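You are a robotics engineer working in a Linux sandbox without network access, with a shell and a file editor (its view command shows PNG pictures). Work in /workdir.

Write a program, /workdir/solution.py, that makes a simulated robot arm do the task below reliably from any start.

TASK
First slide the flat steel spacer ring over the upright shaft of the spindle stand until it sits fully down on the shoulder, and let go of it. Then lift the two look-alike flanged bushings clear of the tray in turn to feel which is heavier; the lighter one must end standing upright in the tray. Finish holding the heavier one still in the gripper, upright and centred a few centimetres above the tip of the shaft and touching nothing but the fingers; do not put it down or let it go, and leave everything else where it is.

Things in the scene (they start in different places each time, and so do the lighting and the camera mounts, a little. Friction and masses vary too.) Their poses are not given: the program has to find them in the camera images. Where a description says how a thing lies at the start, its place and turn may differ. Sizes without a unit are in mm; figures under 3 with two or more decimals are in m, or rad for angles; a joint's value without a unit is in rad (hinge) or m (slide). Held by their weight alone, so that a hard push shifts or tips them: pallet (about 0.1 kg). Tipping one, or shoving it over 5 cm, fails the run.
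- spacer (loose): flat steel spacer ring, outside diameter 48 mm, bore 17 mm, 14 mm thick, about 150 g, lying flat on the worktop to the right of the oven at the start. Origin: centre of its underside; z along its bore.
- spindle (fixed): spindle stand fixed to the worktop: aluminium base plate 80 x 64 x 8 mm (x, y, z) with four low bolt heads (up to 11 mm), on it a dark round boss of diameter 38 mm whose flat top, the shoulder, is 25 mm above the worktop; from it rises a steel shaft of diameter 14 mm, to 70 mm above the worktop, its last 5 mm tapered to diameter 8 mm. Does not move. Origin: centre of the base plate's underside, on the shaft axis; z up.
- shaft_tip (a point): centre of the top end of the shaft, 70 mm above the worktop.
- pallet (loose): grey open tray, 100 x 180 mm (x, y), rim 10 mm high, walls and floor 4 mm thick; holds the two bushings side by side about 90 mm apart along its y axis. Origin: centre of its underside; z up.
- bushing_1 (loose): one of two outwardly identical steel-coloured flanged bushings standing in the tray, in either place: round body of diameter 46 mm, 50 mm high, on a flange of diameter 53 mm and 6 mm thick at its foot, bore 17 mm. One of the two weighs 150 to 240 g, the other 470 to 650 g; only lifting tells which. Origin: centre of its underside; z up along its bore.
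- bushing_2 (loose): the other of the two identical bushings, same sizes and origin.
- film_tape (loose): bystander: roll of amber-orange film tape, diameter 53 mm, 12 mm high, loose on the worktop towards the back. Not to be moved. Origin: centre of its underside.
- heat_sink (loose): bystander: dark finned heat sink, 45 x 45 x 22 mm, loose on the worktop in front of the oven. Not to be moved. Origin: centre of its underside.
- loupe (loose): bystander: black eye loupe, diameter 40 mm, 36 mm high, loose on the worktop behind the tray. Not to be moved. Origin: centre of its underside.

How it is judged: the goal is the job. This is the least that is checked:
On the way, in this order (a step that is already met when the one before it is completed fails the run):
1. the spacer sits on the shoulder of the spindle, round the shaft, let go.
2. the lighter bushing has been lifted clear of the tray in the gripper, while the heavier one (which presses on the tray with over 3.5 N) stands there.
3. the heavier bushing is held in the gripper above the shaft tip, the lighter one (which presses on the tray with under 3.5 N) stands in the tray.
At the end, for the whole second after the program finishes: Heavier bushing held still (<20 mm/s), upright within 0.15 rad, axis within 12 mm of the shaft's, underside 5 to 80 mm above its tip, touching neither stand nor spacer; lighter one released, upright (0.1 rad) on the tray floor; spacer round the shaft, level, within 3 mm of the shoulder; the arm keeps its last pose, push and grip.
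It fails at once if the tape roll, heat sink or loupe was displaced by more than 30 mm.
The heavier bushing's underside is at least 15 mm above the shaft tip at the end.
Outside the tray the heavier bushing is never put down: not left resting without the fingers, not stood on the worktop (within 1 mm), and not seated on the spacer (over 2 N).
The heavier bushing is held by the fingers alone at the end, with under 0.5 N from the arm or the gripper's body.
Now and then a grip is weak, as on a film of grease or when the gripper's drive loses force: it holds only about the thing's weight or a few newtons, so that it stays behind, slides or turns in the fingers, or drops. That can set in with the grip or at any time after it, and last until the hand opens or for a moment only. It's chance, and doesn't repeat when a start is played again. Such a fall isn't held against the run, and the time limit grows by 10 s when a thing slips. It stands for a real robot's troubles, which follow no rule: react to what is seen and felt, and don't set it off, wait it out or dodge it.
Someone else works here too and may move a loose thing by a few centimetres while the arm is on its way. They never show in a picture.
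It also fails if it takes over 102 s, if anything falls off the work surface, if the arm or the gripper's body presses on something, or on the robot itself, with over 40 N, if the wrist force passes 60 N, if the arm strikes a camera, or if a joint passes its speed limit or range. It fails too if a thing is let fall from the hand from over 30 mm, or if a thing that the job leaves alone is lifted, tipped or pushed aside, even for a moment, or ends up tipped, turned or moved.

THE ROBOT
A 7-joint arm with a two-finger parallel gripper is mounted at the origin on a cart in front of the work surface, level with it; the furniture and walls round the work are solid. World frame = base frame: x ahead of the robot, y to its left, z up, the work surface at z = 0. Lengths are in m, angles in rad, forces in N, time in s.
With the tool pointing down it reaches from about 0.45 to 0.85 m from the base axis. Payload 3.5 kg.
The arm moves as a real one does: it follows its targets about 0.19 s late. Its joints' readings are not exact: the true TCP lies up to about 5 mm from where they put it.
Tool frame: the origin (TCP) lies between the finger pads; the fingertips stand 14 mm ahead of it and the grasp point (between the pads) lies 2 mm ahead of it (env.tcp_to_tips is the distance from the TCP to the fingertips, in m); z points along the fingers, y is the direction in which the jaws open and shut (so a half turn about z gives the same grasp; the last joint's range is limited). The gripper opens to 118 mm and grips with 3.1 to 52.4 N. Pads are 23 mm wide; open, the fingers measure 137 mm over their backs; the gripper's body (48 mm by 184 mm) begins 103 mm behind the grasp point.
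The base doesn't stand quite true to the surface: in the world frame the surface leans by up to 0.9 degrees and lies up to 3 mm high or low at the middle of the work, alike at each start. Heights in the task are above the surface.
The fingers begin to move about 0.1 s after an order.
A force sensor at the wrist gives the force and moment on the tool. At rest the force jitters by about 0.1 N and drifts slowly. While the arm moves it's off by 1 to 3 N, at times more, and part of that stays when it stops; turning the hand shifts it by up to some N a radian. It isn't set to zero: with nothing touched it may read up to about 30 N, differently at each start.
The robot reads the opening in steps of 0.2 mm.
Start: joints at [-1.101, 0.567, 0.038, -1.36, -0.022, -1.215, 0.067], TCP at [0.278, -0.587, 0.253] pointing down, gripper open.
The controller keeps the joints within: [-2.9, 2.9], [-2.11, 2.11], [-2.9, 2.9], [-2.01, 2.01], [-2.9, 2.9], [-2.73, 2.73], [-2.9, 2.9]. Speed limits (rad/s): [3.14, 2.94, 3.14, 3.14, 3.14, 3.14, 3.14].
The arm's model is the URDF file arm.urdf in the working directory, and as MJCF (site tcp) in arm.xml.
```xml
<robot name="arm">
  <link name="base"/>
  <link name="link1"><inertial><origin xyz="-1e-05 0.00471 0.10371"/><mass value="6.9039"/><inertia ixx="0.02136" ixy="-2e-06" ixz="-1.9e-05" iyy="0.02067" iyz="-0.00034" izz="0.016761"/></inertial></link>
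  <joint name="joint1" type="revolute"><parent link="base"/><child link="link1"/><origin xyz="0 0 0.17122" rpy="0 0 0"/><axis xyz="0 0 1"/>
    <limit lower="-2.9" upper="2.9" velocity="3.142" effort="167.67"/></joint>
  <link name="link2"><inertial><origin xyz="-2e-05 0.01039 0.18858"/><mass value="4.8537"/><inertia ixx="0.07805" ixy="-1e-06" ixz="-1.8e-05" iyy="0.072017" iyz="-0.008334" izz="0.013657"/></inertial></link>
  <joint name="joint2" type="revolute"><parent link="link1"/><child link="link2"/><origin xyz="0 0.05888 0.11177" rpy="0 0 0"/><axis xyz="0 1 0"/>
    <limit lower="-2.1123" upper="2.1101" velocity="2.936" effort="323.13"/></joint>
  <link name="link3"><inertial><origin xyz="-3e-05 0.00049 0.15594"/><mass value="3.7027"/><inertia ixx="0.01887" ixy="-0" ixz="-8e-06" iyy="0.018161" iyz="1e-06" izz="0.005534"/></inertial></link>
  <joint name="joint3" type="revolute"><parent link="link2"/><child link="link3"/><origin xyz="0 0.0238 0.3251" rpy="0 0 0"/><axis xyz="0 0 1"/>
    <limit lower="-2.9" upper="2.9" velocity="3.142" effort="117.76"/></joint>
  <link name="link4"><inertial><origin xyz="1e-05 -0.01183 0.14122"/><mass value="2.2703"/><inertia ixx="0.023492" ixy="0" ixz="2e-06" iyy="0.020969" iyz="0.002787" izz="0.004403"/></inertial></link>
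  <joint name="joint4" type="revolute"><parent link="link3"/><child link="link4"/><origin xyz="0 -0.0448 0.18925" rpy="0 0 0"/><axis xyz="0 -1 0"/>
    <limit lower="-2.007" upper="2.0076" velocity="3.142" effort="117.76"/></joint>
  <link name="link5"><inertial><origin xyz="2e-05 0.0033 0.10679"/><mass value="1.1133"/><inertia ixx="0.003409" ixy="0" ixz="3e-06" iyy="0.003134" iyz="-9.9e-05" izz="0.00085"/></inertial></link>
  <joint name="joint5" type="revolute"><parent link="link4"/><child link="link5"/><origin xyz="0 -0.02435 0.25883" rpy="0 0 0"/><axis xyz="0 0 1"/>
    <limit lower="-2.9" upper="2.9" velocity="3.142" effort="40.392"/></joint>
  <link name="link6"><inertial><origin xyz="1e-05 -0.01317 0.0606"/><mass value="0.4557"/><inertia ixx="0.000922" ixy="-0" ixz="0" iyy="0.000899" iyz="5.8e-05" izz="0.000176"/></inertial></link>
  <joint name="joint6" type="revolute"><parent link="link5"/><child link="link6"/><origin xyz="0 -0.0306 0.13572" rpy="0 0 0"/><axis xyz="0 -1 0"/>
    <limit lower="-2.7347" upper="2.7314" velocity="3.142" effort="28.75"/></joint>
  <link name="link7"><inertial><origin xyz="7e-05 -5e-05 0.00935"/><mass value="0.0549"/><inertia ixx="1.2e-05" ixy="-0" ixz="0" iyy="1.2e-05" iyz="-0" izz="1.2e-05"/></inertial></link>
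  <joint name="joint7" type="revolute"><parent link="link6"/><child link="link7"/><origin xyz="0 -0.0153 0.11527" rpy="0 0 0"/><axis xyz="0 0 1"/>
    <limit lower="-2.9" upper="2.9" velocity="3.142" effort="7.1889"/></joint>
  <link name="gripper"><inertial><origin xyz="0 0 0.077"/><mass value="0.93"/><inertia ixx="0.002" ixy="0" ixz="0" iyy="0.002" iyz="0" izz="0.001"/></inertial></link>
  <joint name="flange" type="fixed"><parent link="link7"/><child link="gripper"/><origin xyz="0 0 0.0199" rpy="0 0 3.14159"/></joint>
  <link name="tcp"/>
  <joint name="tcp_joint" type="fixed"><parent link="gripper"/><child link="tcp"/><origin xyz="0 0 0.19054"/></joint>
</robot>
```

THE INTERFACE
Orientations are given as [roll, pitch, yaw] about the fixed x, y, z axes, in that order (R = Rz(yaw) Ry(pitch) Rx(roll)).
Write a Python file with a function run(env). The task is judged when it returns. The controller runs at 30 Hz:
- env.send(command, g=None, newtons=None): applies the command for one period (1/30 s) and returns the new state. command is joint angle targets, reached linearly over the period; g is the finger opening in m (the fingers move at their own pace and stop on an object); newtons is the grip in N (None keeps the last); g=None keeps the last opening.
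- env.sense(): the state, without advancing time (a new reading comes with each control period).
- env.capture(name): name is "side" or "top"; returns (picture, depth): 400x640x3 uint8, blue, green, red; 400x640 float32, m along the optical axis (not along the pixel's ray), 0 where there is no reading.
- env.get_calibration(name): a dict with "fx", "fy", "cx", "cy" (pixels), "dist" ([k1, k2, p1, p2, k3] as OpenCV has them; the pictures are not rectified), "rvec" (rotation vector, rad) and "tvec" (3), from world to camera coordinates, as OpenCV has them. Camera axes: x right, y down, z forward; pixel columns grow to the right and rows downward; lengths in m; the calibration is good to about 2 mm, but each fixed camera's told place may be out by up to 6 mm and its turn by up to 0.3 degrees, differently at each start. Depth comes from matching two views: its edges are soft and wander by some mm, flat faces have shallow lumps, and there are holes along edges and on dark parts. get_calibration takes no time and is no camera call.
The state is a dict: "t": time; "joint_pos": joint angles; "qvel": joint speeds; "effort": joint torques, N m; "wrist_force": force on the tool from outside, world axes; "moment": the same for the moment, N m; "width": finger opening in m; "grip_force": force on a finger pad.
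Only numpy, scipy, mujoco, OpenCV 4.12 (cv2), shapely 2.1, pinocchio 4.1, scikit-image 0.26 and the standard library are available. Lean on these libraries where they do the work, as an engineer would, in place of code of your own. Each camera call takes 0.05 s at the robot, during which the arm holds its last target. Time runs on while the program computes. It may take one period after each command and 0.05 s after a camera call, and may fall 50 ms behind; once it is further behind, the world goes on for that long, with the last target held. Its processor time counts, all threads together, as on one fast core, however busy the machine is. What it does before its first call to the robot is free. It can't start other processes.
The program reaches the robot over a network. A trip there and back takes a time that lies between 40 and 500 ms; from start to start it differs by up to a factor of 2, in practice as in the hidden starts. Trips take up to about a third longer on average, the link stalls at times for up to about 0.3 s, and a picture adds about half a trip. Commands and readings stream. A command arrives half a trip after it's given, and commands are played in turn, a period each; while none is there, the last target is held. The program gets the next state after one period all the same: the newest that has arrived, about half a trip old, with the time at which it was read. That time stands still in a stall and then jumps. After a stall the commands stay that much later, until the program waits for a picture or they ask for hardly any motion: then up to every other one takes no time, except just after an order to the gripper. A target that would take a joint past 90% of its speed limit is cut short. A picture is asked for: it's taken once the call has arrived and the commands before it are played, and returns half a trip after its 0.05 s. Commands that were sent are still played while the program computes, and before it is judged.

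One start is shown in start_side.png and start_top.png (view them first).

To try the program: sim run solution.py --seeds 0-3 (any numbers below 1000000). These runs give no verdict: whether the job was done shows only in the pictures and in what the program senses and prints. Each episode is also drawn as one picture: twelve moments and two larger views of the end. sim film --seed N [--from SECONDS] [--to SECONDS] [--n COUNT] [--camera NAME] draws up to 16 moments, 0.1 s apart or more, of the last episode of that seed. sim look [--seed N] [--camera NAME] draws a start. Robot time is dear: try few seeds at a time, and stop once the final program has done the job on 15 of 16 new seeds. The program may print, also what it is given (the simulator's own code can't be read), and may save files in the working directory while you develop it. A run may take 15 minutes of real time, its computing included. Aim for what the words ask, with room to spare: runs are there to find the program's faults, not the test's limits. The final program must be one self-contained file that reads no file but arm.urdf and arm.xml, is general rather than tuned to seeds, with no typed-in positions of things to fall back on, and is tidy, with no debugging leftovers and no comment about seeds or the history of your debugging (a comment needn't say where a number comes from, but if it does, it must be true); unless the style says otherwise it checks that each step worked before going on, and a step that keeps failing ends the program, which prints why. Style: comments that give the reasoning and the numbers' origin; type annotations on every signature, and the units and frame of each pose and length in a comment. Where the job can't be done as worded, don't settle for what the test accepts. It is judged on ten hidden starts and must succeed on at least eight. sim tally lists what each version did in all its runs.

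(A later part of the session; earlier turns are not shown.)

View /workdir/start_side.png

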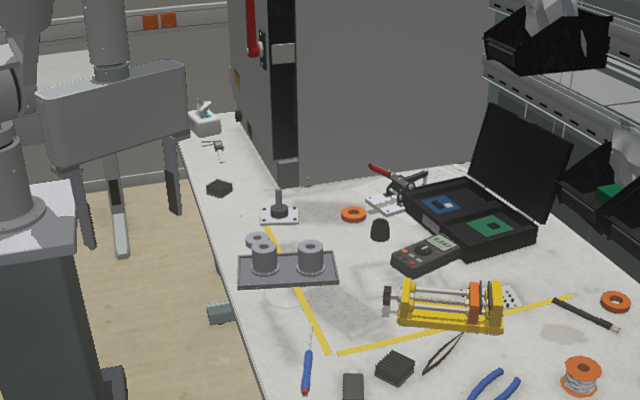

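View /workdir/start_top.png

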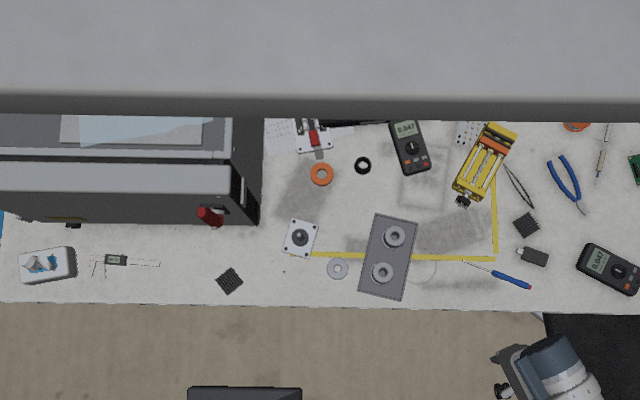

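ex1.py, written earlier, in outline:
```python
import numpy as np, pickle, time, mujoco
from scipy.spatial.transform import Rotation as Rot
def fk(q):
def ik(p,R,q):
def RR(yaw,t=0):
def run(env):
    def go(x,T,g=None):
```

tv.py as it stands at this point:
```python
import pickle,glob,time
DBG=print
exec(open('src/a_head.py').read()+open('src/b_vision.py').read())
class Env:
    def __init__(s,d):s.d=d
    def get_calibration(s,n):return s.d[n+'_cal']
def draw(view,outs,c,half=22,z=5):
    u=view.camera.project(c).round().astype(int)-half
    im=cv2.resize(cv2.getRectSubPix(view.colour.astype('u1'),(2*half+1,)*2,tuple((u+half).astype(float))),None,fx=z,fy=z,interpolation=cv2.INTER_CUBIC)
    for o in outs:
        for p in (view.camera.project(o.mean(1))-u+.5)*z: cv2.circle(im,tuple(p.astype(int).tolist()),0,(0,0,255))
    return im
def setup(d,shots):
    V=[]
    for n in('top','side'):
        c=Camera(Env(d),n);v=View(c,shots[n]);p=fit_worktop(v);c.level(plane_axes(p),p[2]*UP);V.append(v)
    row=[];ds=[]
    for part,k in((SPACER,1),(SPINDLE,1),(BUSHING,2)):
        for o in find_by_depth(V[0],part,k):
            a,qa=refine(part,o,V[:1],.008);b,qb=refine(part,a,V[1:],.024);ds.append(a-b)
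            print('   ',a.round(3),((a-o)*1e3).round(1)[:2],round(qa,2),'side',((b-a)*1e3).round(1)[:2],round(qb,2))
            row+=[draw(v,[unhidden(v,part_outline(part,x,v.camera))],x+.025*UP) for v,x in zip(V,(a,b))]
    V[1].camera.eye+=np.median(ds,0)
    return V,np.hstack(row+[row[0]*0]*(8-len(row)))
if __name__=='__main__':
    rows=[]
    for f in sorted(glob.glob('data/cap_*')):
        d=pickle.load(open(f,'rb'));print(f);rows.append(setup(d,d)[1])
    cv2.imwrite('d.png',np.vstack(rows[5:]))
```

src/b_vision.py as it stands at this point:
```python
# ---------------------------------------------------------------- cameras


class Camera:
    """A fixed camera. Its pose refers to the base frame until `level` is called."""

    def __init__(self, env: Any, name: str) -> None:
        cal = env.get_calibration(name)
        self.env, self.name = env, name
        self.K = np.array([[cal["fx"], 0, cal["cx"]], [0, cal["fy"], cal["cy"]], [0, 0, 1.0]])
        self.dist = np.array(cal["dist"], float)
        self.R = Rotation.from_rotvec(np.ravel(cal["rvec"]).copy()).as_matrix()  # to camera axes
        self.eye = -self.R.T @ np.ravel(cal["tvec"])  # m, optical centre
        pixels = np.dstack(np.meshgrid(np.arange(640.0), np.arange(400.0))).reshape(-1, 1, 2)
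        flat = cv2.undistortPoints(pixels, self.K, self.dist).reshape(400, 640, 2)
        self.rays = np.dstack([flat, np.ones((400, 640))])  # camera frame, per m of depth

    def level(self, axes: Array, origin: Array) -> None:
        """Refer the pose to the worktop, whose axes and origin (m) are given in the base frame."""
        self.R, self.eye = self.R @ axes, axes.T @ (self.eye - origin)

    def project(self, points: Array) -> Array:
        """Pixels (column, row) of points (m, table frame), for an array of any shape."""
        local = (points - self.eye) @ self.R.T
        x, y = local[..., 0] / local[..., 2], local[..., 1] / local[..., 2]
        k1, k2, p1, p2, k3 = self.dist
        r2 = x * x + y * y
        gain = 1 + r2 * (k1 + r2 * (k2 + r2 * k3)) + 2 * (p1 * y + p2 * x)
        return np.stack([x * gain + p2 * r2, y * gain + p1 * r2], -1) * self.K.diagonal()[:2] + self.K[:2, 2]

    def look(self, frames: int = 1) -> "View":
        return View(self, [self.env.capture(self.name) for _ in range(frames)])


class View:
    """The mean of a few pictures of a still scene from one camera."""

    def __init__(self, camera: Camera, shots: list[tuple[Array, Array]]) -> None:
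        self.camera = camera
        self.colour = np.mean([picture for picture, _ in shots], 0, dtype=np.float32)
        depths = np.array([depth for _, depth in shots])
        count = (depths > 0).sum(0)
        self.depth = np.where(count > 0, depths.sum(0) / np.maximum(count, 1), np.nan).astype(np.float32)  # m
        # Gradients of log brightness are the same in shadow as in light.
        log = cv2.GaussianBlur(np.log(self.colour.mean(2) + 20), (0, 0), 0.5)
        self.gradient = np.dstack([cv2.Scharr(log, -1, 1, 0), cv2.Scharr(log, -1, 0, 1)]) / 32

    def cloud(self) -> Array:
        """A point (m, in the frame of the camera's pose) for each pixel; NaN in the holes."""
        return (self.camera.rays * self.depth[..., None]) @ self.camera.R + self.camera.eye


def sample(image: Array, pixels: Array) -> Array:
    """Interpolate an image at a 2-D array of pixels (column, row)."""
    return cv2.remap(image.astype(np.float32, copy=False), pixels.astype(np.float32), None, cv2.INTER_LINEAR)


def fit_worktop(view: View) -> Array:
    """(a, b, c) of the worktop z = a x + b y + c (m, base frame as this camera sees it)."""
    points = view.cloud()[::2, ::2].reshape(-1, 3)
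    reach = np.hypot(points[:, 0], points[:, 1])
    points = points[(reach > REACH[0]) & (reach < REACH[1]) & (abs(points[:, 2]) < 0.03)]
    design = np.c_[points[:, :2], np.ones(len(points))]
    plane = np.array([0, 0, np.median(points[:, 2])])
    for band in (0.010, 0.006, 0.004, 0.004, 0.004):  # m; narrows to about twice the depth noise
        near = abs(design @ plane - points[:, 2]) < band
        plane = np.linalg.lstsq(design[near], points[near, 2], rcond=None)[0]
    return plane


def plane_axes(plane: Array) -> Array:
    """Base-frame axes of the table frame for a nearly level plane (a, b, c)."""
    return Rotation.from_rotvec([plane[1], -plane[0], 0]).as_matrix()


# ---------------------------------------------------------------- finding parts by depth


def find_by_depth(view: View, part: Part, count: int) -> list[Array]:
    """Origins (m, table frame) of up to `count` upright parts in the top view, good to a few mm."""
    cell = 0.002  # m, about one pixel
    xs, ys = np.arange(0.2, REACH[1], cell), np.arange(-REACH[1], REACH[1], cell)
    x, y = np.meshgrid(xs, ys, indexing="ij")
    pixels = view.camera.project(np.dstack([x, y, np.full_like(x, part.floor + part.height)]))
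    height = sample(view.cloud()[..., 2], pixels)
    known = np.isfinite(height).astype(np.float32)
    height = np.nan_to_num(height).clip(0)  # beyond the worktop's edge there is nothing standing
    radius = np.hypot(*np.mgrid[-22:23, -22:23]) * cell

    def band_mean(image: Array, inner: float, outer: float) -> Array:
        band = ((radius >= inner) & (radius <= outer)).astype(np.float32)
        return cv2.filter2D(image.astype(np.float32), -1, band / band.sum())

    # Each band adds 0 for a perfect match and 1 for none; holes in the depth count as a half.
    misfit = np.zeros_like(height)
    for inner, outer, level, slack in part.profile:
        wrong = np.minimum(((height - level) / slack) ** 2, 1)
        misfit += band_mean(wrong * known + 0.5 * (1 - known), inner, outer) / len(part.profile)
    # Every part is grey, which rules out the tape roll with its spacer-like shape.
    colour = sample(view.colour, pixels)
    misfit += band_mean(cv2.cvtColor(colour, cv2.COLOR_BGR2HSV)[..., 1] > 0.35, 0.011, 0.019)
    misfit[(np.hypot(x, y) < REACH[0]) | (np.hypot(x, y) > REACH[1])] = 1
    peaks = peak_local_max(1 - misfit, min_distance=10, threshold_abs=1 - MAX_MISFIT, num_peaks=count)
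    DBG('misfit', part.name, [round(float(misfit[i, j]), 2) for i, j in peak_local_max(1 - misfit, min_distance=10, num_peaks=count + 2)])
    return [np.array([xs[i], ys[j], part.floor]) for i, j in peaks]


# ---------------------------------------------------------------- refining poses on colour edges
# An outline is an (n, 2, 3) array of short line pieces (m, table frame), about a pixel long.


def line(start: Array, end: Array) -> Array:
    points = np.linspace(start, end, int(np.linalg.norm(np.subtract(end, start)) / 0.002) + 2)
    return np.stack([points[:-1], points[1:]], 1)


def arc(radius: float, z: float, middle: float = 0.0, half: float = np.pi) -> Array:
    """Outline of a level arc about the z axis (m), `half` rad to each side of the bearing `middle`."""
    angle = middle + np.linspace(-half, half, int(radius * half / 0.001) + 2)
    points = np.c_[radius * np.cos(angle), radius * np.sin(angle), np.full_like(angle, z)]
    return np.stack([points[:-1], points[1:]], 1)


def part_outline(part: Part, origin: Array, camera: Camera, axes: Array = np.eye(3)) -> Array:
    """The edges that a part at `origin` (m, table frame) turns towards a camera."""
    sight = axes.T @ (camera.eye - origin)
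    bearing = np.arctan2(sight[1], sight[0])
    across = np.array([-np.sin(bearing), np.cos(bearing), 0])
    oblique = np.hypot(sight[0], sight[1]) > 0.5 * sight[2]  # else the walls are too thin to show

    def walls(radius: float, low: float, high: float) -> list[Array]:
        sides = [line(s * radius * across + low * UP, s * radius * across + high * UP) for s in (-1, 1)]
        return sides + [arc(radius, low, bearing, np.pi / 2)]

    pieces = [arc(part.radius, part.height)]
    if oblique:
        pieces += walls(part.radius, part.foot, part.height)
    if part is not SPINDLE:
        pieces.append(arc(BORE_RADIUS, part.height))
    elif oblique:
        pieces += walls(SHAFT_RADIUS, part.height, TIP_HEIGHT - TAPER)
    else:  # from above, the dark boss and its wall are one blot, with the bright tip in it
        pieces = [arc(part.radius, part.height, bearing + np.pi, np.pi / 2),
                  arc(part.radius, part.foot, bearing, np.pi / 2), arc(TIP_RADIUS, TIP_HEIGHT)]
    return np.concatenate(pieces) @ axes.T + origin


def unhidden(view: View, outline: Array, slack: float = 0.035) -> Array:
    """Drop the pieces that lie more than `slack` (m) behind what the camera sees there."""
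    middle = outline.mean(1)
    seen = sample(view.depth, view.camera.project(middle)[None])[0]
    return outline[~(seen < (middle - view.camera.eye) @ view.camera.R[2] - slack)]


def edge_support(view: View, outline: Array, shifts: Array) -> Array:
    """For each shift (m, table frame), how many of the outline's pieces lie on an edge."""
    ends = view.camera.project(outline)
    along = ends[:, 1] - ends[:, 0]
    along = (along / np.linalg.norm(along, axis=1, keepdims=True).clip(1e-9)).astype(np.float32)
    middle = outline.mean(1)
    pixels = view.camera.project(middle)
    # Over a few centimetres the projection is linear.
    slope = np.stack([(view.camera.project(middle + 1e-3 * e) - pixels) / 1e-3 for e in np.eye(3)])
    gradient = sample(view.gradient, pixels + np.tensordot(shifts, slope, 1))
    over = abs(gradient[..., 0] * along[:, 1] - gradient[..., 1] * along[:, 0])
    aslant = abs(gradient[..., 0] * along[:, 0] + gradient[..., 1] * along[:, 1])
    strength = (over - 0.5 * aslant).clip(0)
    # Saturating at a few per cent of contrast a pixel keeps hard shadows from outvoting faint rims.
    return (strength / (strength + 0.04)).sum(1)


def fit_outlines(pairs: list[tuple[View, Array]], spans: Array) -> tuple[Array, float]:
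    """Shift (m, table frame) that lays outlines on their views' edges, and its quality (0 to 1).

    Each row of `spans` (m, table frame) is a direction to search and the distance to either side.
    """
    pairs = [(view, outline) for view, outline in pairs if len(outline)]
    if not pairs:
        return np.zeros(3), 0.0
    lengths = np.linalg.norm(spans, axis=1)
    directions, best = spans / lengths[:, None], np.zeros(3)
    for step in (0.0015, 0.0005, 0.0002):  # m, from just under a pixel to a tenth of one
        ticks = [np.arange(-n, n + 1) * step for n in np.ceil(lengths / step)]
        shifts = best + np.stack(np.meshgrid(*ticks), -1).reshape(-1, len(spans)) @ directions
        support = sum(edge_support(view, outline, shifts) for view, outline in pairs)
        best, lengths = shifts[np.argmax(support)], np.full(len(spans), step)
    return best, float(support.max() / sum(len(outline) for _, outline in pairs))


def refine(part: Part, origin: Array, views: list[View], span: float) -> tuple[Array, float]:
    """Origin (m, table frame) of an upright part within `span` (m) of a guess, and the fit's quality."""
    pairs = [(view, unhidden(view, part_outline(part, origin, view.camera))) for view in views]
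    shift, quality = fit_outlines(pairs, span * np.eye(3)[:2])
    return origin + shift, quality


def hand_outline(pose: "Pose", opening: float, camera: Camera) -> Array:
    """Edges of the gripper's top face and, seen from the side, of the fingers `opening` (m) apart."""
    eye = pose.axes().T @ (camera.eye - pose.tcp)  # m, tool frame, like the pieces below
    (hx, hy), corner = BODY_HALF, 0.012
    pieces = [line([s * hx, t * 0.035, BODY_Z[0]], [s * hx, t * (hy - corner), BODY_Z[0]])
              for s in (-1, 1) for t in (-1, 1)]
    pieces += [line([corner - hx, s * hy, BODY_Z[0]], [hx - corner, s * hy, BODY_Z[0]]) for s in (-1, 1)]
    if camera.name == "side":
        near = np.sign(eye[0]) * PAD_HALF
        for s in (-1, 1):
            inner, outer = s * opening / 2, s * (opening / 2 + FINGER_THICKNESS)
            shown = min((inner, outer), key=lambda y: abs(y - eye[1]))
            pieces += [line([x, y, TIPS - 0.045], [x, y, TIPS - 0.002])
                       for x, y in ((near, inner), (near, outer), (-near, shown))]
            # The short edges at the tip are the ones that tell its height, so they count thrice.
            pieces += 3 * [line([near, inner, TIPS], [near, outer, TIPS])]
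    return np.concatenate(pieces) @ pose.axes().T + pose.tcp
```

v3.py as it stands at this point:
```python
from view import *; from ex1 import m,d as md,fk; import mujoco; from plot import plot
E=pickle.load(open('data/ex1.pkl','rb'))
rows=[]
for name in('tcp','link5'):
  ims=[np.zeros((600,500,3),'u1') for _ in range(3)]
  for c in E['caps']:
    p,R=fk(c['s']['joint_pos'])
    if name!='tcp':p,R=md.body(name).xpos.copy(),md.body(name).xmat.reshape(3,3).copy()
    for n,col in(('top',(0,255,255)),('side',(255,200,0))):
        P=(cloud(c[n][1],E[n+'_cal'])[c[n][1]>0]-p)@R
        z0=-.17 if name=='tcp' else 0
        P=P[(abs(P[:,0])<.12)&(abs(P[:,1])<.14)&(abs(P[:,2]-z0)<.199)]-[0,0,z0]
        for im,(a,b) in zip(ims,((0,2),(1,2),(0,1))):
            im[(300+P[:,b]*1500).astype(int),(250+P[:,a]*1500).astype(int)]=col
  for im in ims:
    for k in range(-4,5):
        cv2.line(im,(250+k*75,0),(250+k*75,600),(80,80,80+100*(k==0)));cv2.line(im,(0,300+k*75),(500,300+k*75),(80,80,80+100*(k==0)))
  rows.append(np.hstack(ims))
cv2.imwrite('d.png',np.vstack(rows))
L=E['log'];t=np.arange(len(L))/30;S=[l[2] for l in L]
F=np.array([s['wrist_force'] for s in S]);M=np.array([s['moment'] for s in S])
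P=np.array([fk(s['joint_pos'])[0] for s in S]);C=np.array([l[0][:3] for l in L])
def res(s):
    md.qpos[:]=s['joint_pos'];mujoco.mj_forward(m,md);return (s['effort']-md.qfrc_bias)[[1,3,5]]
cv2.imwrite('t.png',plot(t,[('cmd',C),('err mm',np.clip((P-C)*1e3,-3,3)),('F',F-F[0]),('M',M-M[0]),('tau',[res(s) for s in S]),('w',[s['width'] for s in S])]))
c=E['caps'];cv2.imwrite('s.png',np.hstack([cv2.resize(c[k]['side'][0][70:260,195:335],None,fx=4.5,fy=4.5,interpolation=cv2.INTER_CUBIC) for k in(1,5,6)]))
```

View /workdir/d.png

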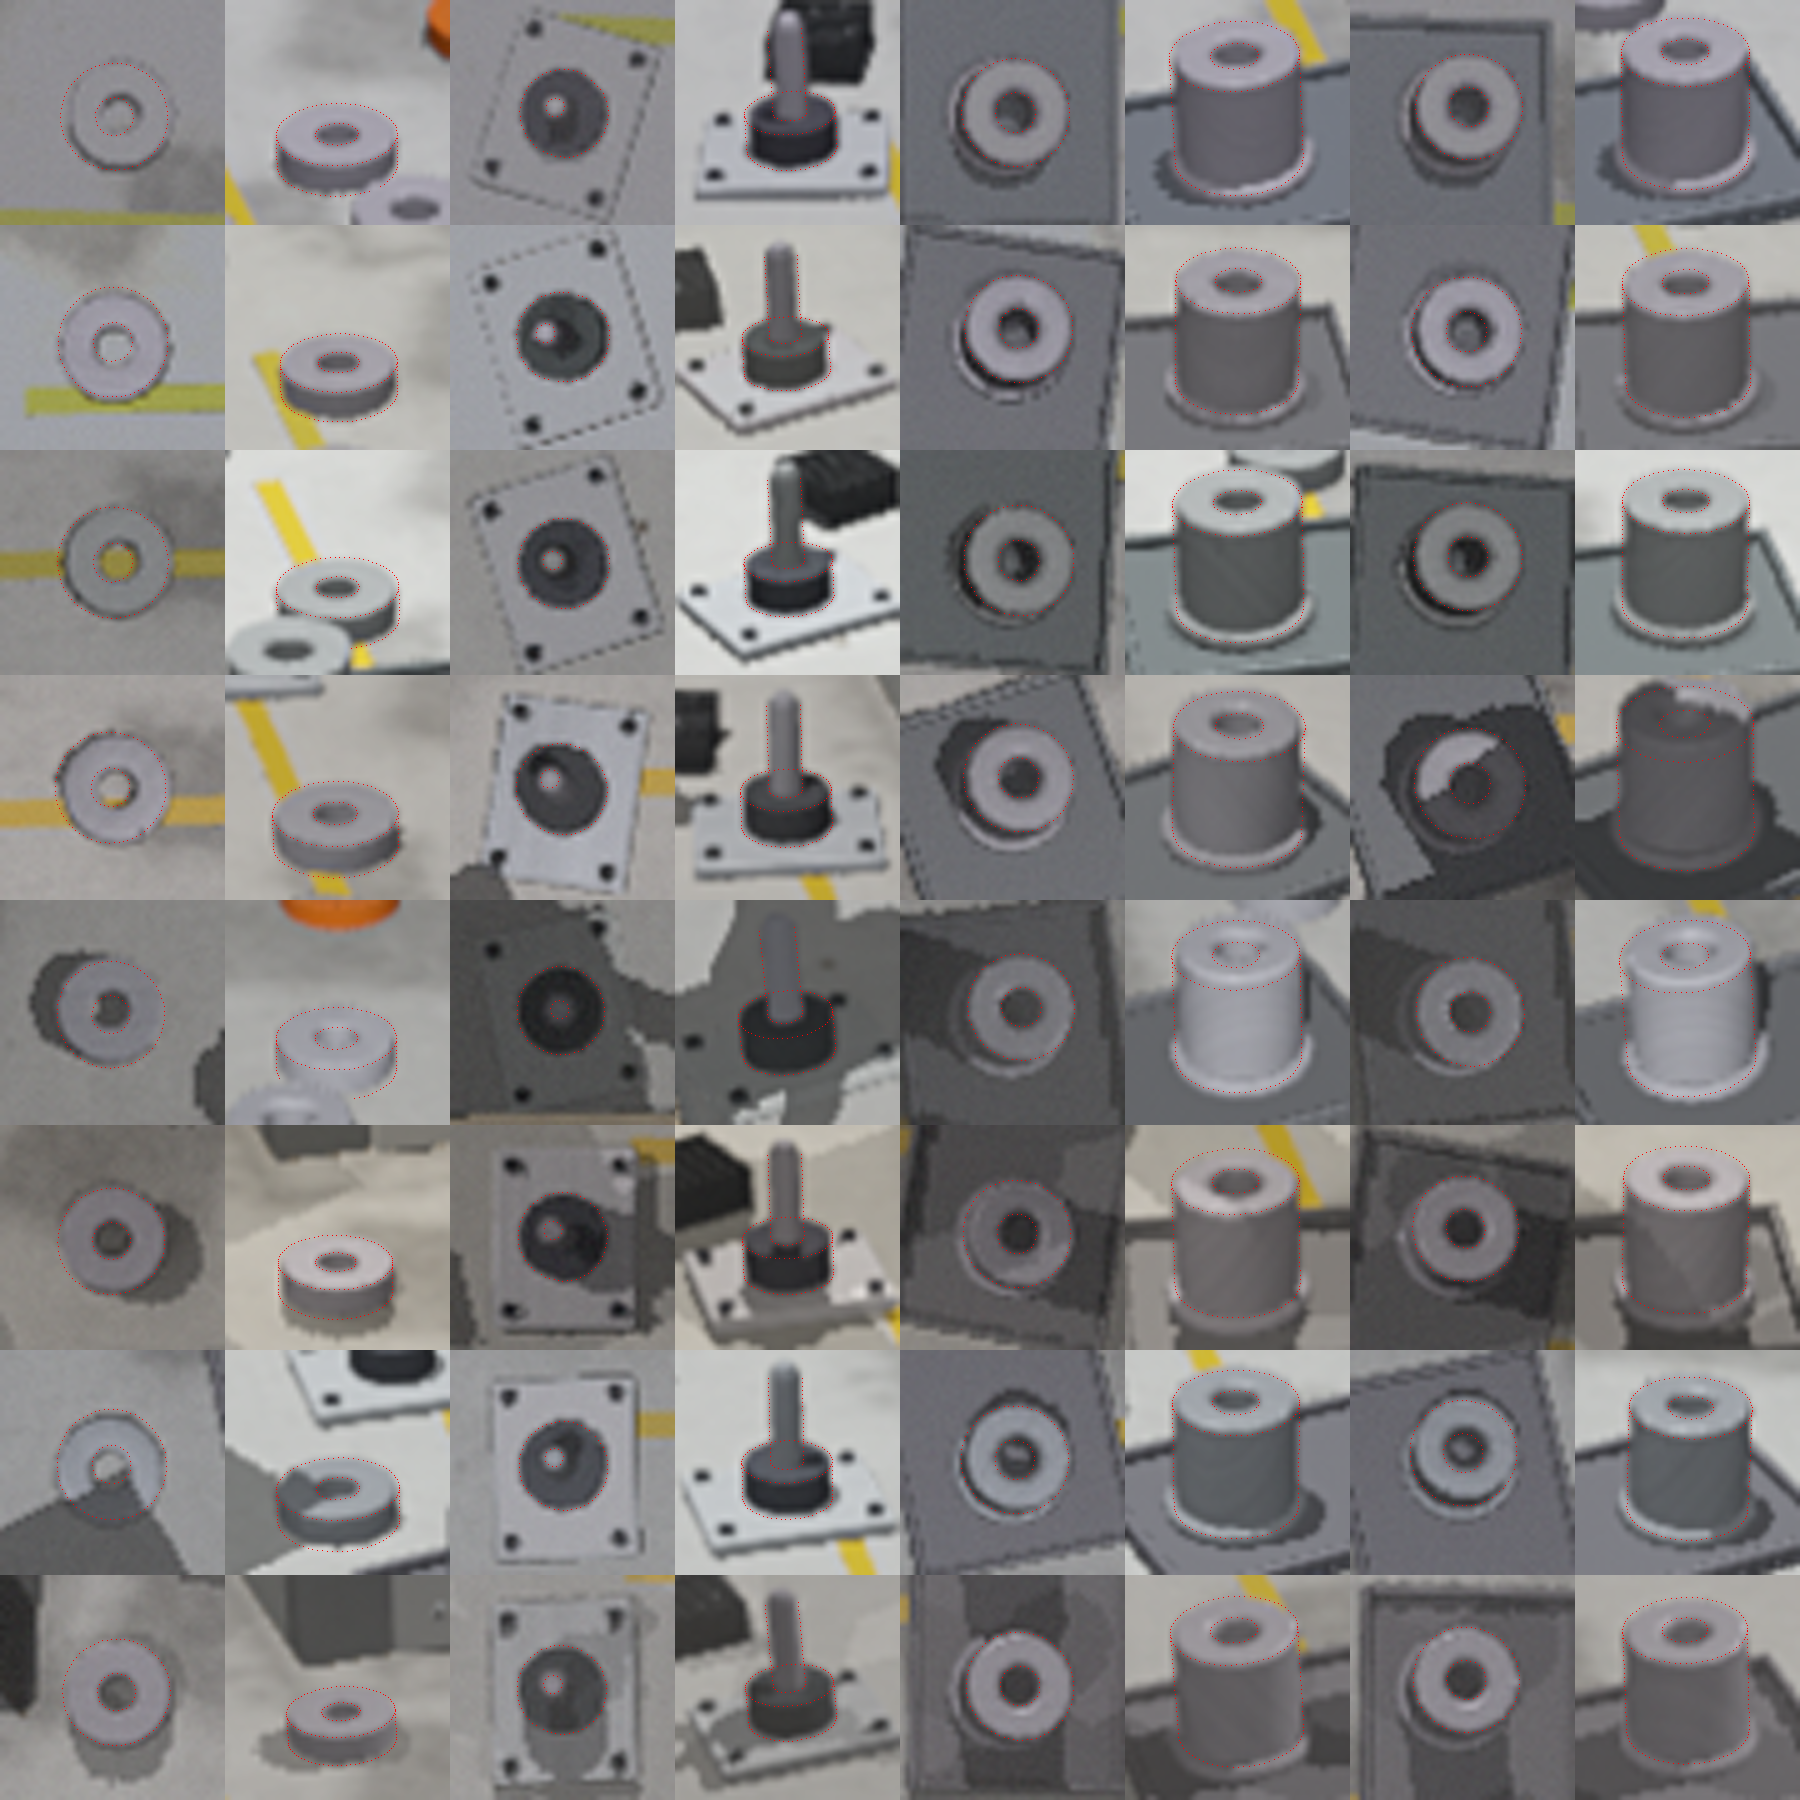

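```bash
cd /workdir; python - <<'E'
s=open('src/b_vision.py').read()
a=s.index("    pieces = [arc(part.radius, part.height)]");b=s.index("    return np.concatenate(pieces) @ axes.T + origin")
s=s[:a]+'''    if oblique:
        pieces = [arc(part.radius, part.height), *walls(part.radius, part.foot, part.height)]
        if part is SPINDLE:
            pieces += walls(SHAFT_RADIUS, part.height, TIP_HEIGHT - TAPER)
        else:
            pieces.append(arc(BORE_RADIUS, part.height))
    elif part is SPINDLE:  # the dark boss and its wall are one blot, with the bright tip in it
        pieces = [arc(part.radius, part.height, bearing + np.pi, np.pi / 2),
                  arc(part.radius, part.foot, bearing, np.pi / 2), arc(TIP_RADIUS, TIP_HEIGHT)]
    else:
        pieces = [arc(part.radius, part.height), arc(BORE_RADIUS, part.height)]
        if part is SPACER:  # its walls show as dark hairlines, which blur widens by half a pixel
            pieces += [arc(part.radius + 0.001, 0, bearing, 1.2), arc(BORE_RADIUS - 0.001, 0, bearing + np.pi, 1.2)]
'''+s[b:]
s=s.replace("  # else the walls are too thin to show","")
open('src/b_vision.py','w').write(s)
E
python tv.py | grep side | awk 'NR%4==1||NR%4==2' | paste - - | cut -c1-170
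cat > tv2.py <<'E'
from tv import *
import tv; tv.DBG=lambda *a:0
from ex1 import fk
E=pickle.load(open('data/ex1.pkl','rb'))
pl=np.mean([fit_worktop(View(Camera(Env(E),n),[E['caps'][0][n]])) for n in('top','side')],0)
V,_=setup(E,{n:[E['caps'][0][n]] for n in('top','side')})
A=plane_axes(pl);ims=[]
for c in E['caps'][1:6]:
    p,R=fk(c['s']['joint_pos']);p=A.T@(p-pl[2]*UP);R=A.T@R
    class P:
        tcp=p;axes=staticmethod(lambda:R)
    vs=[View(v.camera,[c[v.camera.name]]) for v in V]
    pr=[(v,unhidden(v,hand_outline(P,c['s']['width'],v.camera),.05)) for v in vs]
    t=time.process_time();s,q=fit_outlines(pr,.016*np.eye(3));print((s*1e3).round(1),q,time.process_time()-t)
    print('  top',((fit_outlines([(pr[0][0],pr[0][1]+s)],.004*np.eye(3)[:2])[0])*1e3).round(1),end='')
    o=pr[1][1];lo=o[:,0,2]<p[2]+.1
    for m in(lo,~lo):print('  side',((fit_outlines([(pr[1][0],o[m]+s)],.004*np.eye(3)[::2])[0])*1e3).round(1),end='')
    Q=(vs[1].cloud().reshape(-1,3)-p-s)@R;Q=Q[(abs(Q[:,1])<.07)&(abs(Q[:,2]+.15)<.025)&(abs(Q[:,0])<.05)];print(' face',np.median(Q[:,0]),end='')
    Q=(vs[0].cloud().reshape(-1,3)-p-s)@R;Q=Q[(abs(abs(Q[:,1])-.07)<.012)&(abs(Q[:,2]+.19)<.025)&(abs(Q[:,0])<.012)];print(' top',np.median(Q[:,2]))
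    ims.append(np.vstack([draw(v,[o+s],p+h*UP,70,4) for (v,o),h in zip(pr,(.19,.1))]))
cv2.imwrite('d.png',np.hstack([ims[0],ims[1],ims[4]]))
E
python tv2.py
```

View /workdir/d.png

```text
    [ 0.603 -0.148  0.   ] [0.5 4.2] 0.57 side [-2.5 -0.5] 0.59	    [ 0.506 -0.162  0.   ] [ 1.8 -2.3] 0.85 side [-2.   4.5] 0.7
    [ 0.53  -0.125  0.   ] [ 3.7 -1. ] 0.53 side [1.8 5.5] 0.73	    [ 0.588 -0.208  0.   ] [ 2.  -0.2] 0.88 side [4.5 4.1] 0.73
    [ 0.57  -0.191  0.   ] [-2.   0.8] 0.57 side [  8.8 -13. ] 0.64	    [ 0.681 -0.161  0.   ] [-3.2 -0.8] 0.85 side [  7.3 -12.7] 0.71
    [ 0.576 -0.235  0.   ] [ 0.2 -1.5] 0.55 side [-4.7  6.8] 0.65	    [ 0.465 -0.196  0.   ] [-0.7 -2.3] 0.87 side [-4.5  5.8] 0.73
    [ 0.548 -0.195  0.   ] [1.5 2.8] 0.56 side [-4.5 -4.7] 0.72	    [ 0.648 -0.24   0.   ] [-3.8  2.2] 0.88 side [-3.  -0.5] 0.74
    [ 0.589 -0.294  0.   ] [3.3 2.4] 0.5 side [-0.2  2.9] 0.66	    [ 0.499 -0.178  0.   ] [0.7 0.2] 0.84 side [3.5 5.2] 0.73
    [ 0.556 -0.208  0.   ] [ 4.3 -1.8] 0.54 side [-1.  -6.7] 0.66	    [ 0.487 -0.069  0.   ] [-1.2 -1.5] 0.88 side [ 2.  -5.6] 0.71
    [ 0.538 -0.287  0.   ] [-0.2  4.8] 0.59 side [-4.5  0. ] 0.63	    [ 0.482 -0.127  0.   ] [-0.2 -0.7] 0.87 side [-5.8  3.2] 0.75
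    [ 0.545 -0.281  0.   ] [2.5 2.7] 0.56 side [ -3.  -12.9] 0.65	    [ 0.531 -0.134  0.   ] [-1.3  0. ] 0.88 side [-1.7 -9.7] 0.77
    [ 0.638 -0.316  0.   ] [2.2 1.6] 0.56 side [1.8 4. ] 0.35	    [ 0.461 -0.243  0.   ] [2.8 0.5] 0.82 side [2.7 5.6] 0.6
    [ 0.603 -0.192  0.   ] [1.  1.7] 0.62 side [-7.2  0.6] 0.6	    [ 0.498 -0.146  0.   ] [0.2 0.3] 0.85 side [-6.8  1.2] 0.7
    [ 0.471 -0.276  0.   ] [ 5.  -0.3] 0.45 side [-0.3 -6.6] 0.69	    [ 0.512 -0.174  0.   ] [-0.2 -2. ] 0.86 side [ 2.3 -6.1] 0.72
    [ 0.602 -0.138  0.   ] [3.8 3.5] 0.57 side [4.8 5.8] 0.53	    [ 0.477 -0.146  0.   ] [-3.5  1.5] 0.82 side [7.  8.4] 0.7
    [ 0.576 -0.235  0.   ] [ 0.2 -1.5] 0.55 side [-4.7  6.4] 0.65
    [ 0.465 -0.196  0.   ] [-0.7 -2.3] 0.87 side [-4.3  6.2] 0.73
    [ 0.585 -0.427  0.004] [ 1.3 -3.3] 0.77 side [-3.3  2.7] 0.58
    [ 0.499 -0.401  0.004] [1.1 5. ] 0.74 side [-3.   1.3] 0.53
[ 3.8 -1.   1.8] 0.6992250084877014 0.7854708500000003
  top [-1.7  0.   0. ]  side [0.5 0.  0. ]  side [0.2 0.  0. ] face 0.023886045868672566 top -0.18998366555238114
[ 2.5 -1.5  2.4] 0.6782456040382385 0.6212671300000001
  top [ 0.3 -0.2  0. ]  side [0.  0.  0.8]  side [ 0.7  0.  -0.7] face 0.02257190062653772 top -0.18905782877396485
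[ 5.  -2.2  2. ] 0.6813201904296875 0.7677307620000002
  top [-2.7  0.   0. ]  side [0.3 0.  2.1]  side [-1.5  0.   0. ] face 0.02192342045054654 top -0.18915364133931975
[ 4.5 -1.5  1.8] 0.6771339178085327 0.7101732710000004
  top [-1.5 -0.2  0. ]  side [0.  0.  0.7]  side [-1.   0.  -0.3] face 0.023247333960285877 top -0.18981740040055065
[ 4.5 -2.2  3.5] 0.5791031718254089 0.5868053990000002
  top [-2.5  1.   0. ]  side [ 0.2  0.  -1. ]  side [-4.3  0.   0.3] face 0.02263028621678886 top -0.19515820745925336
```

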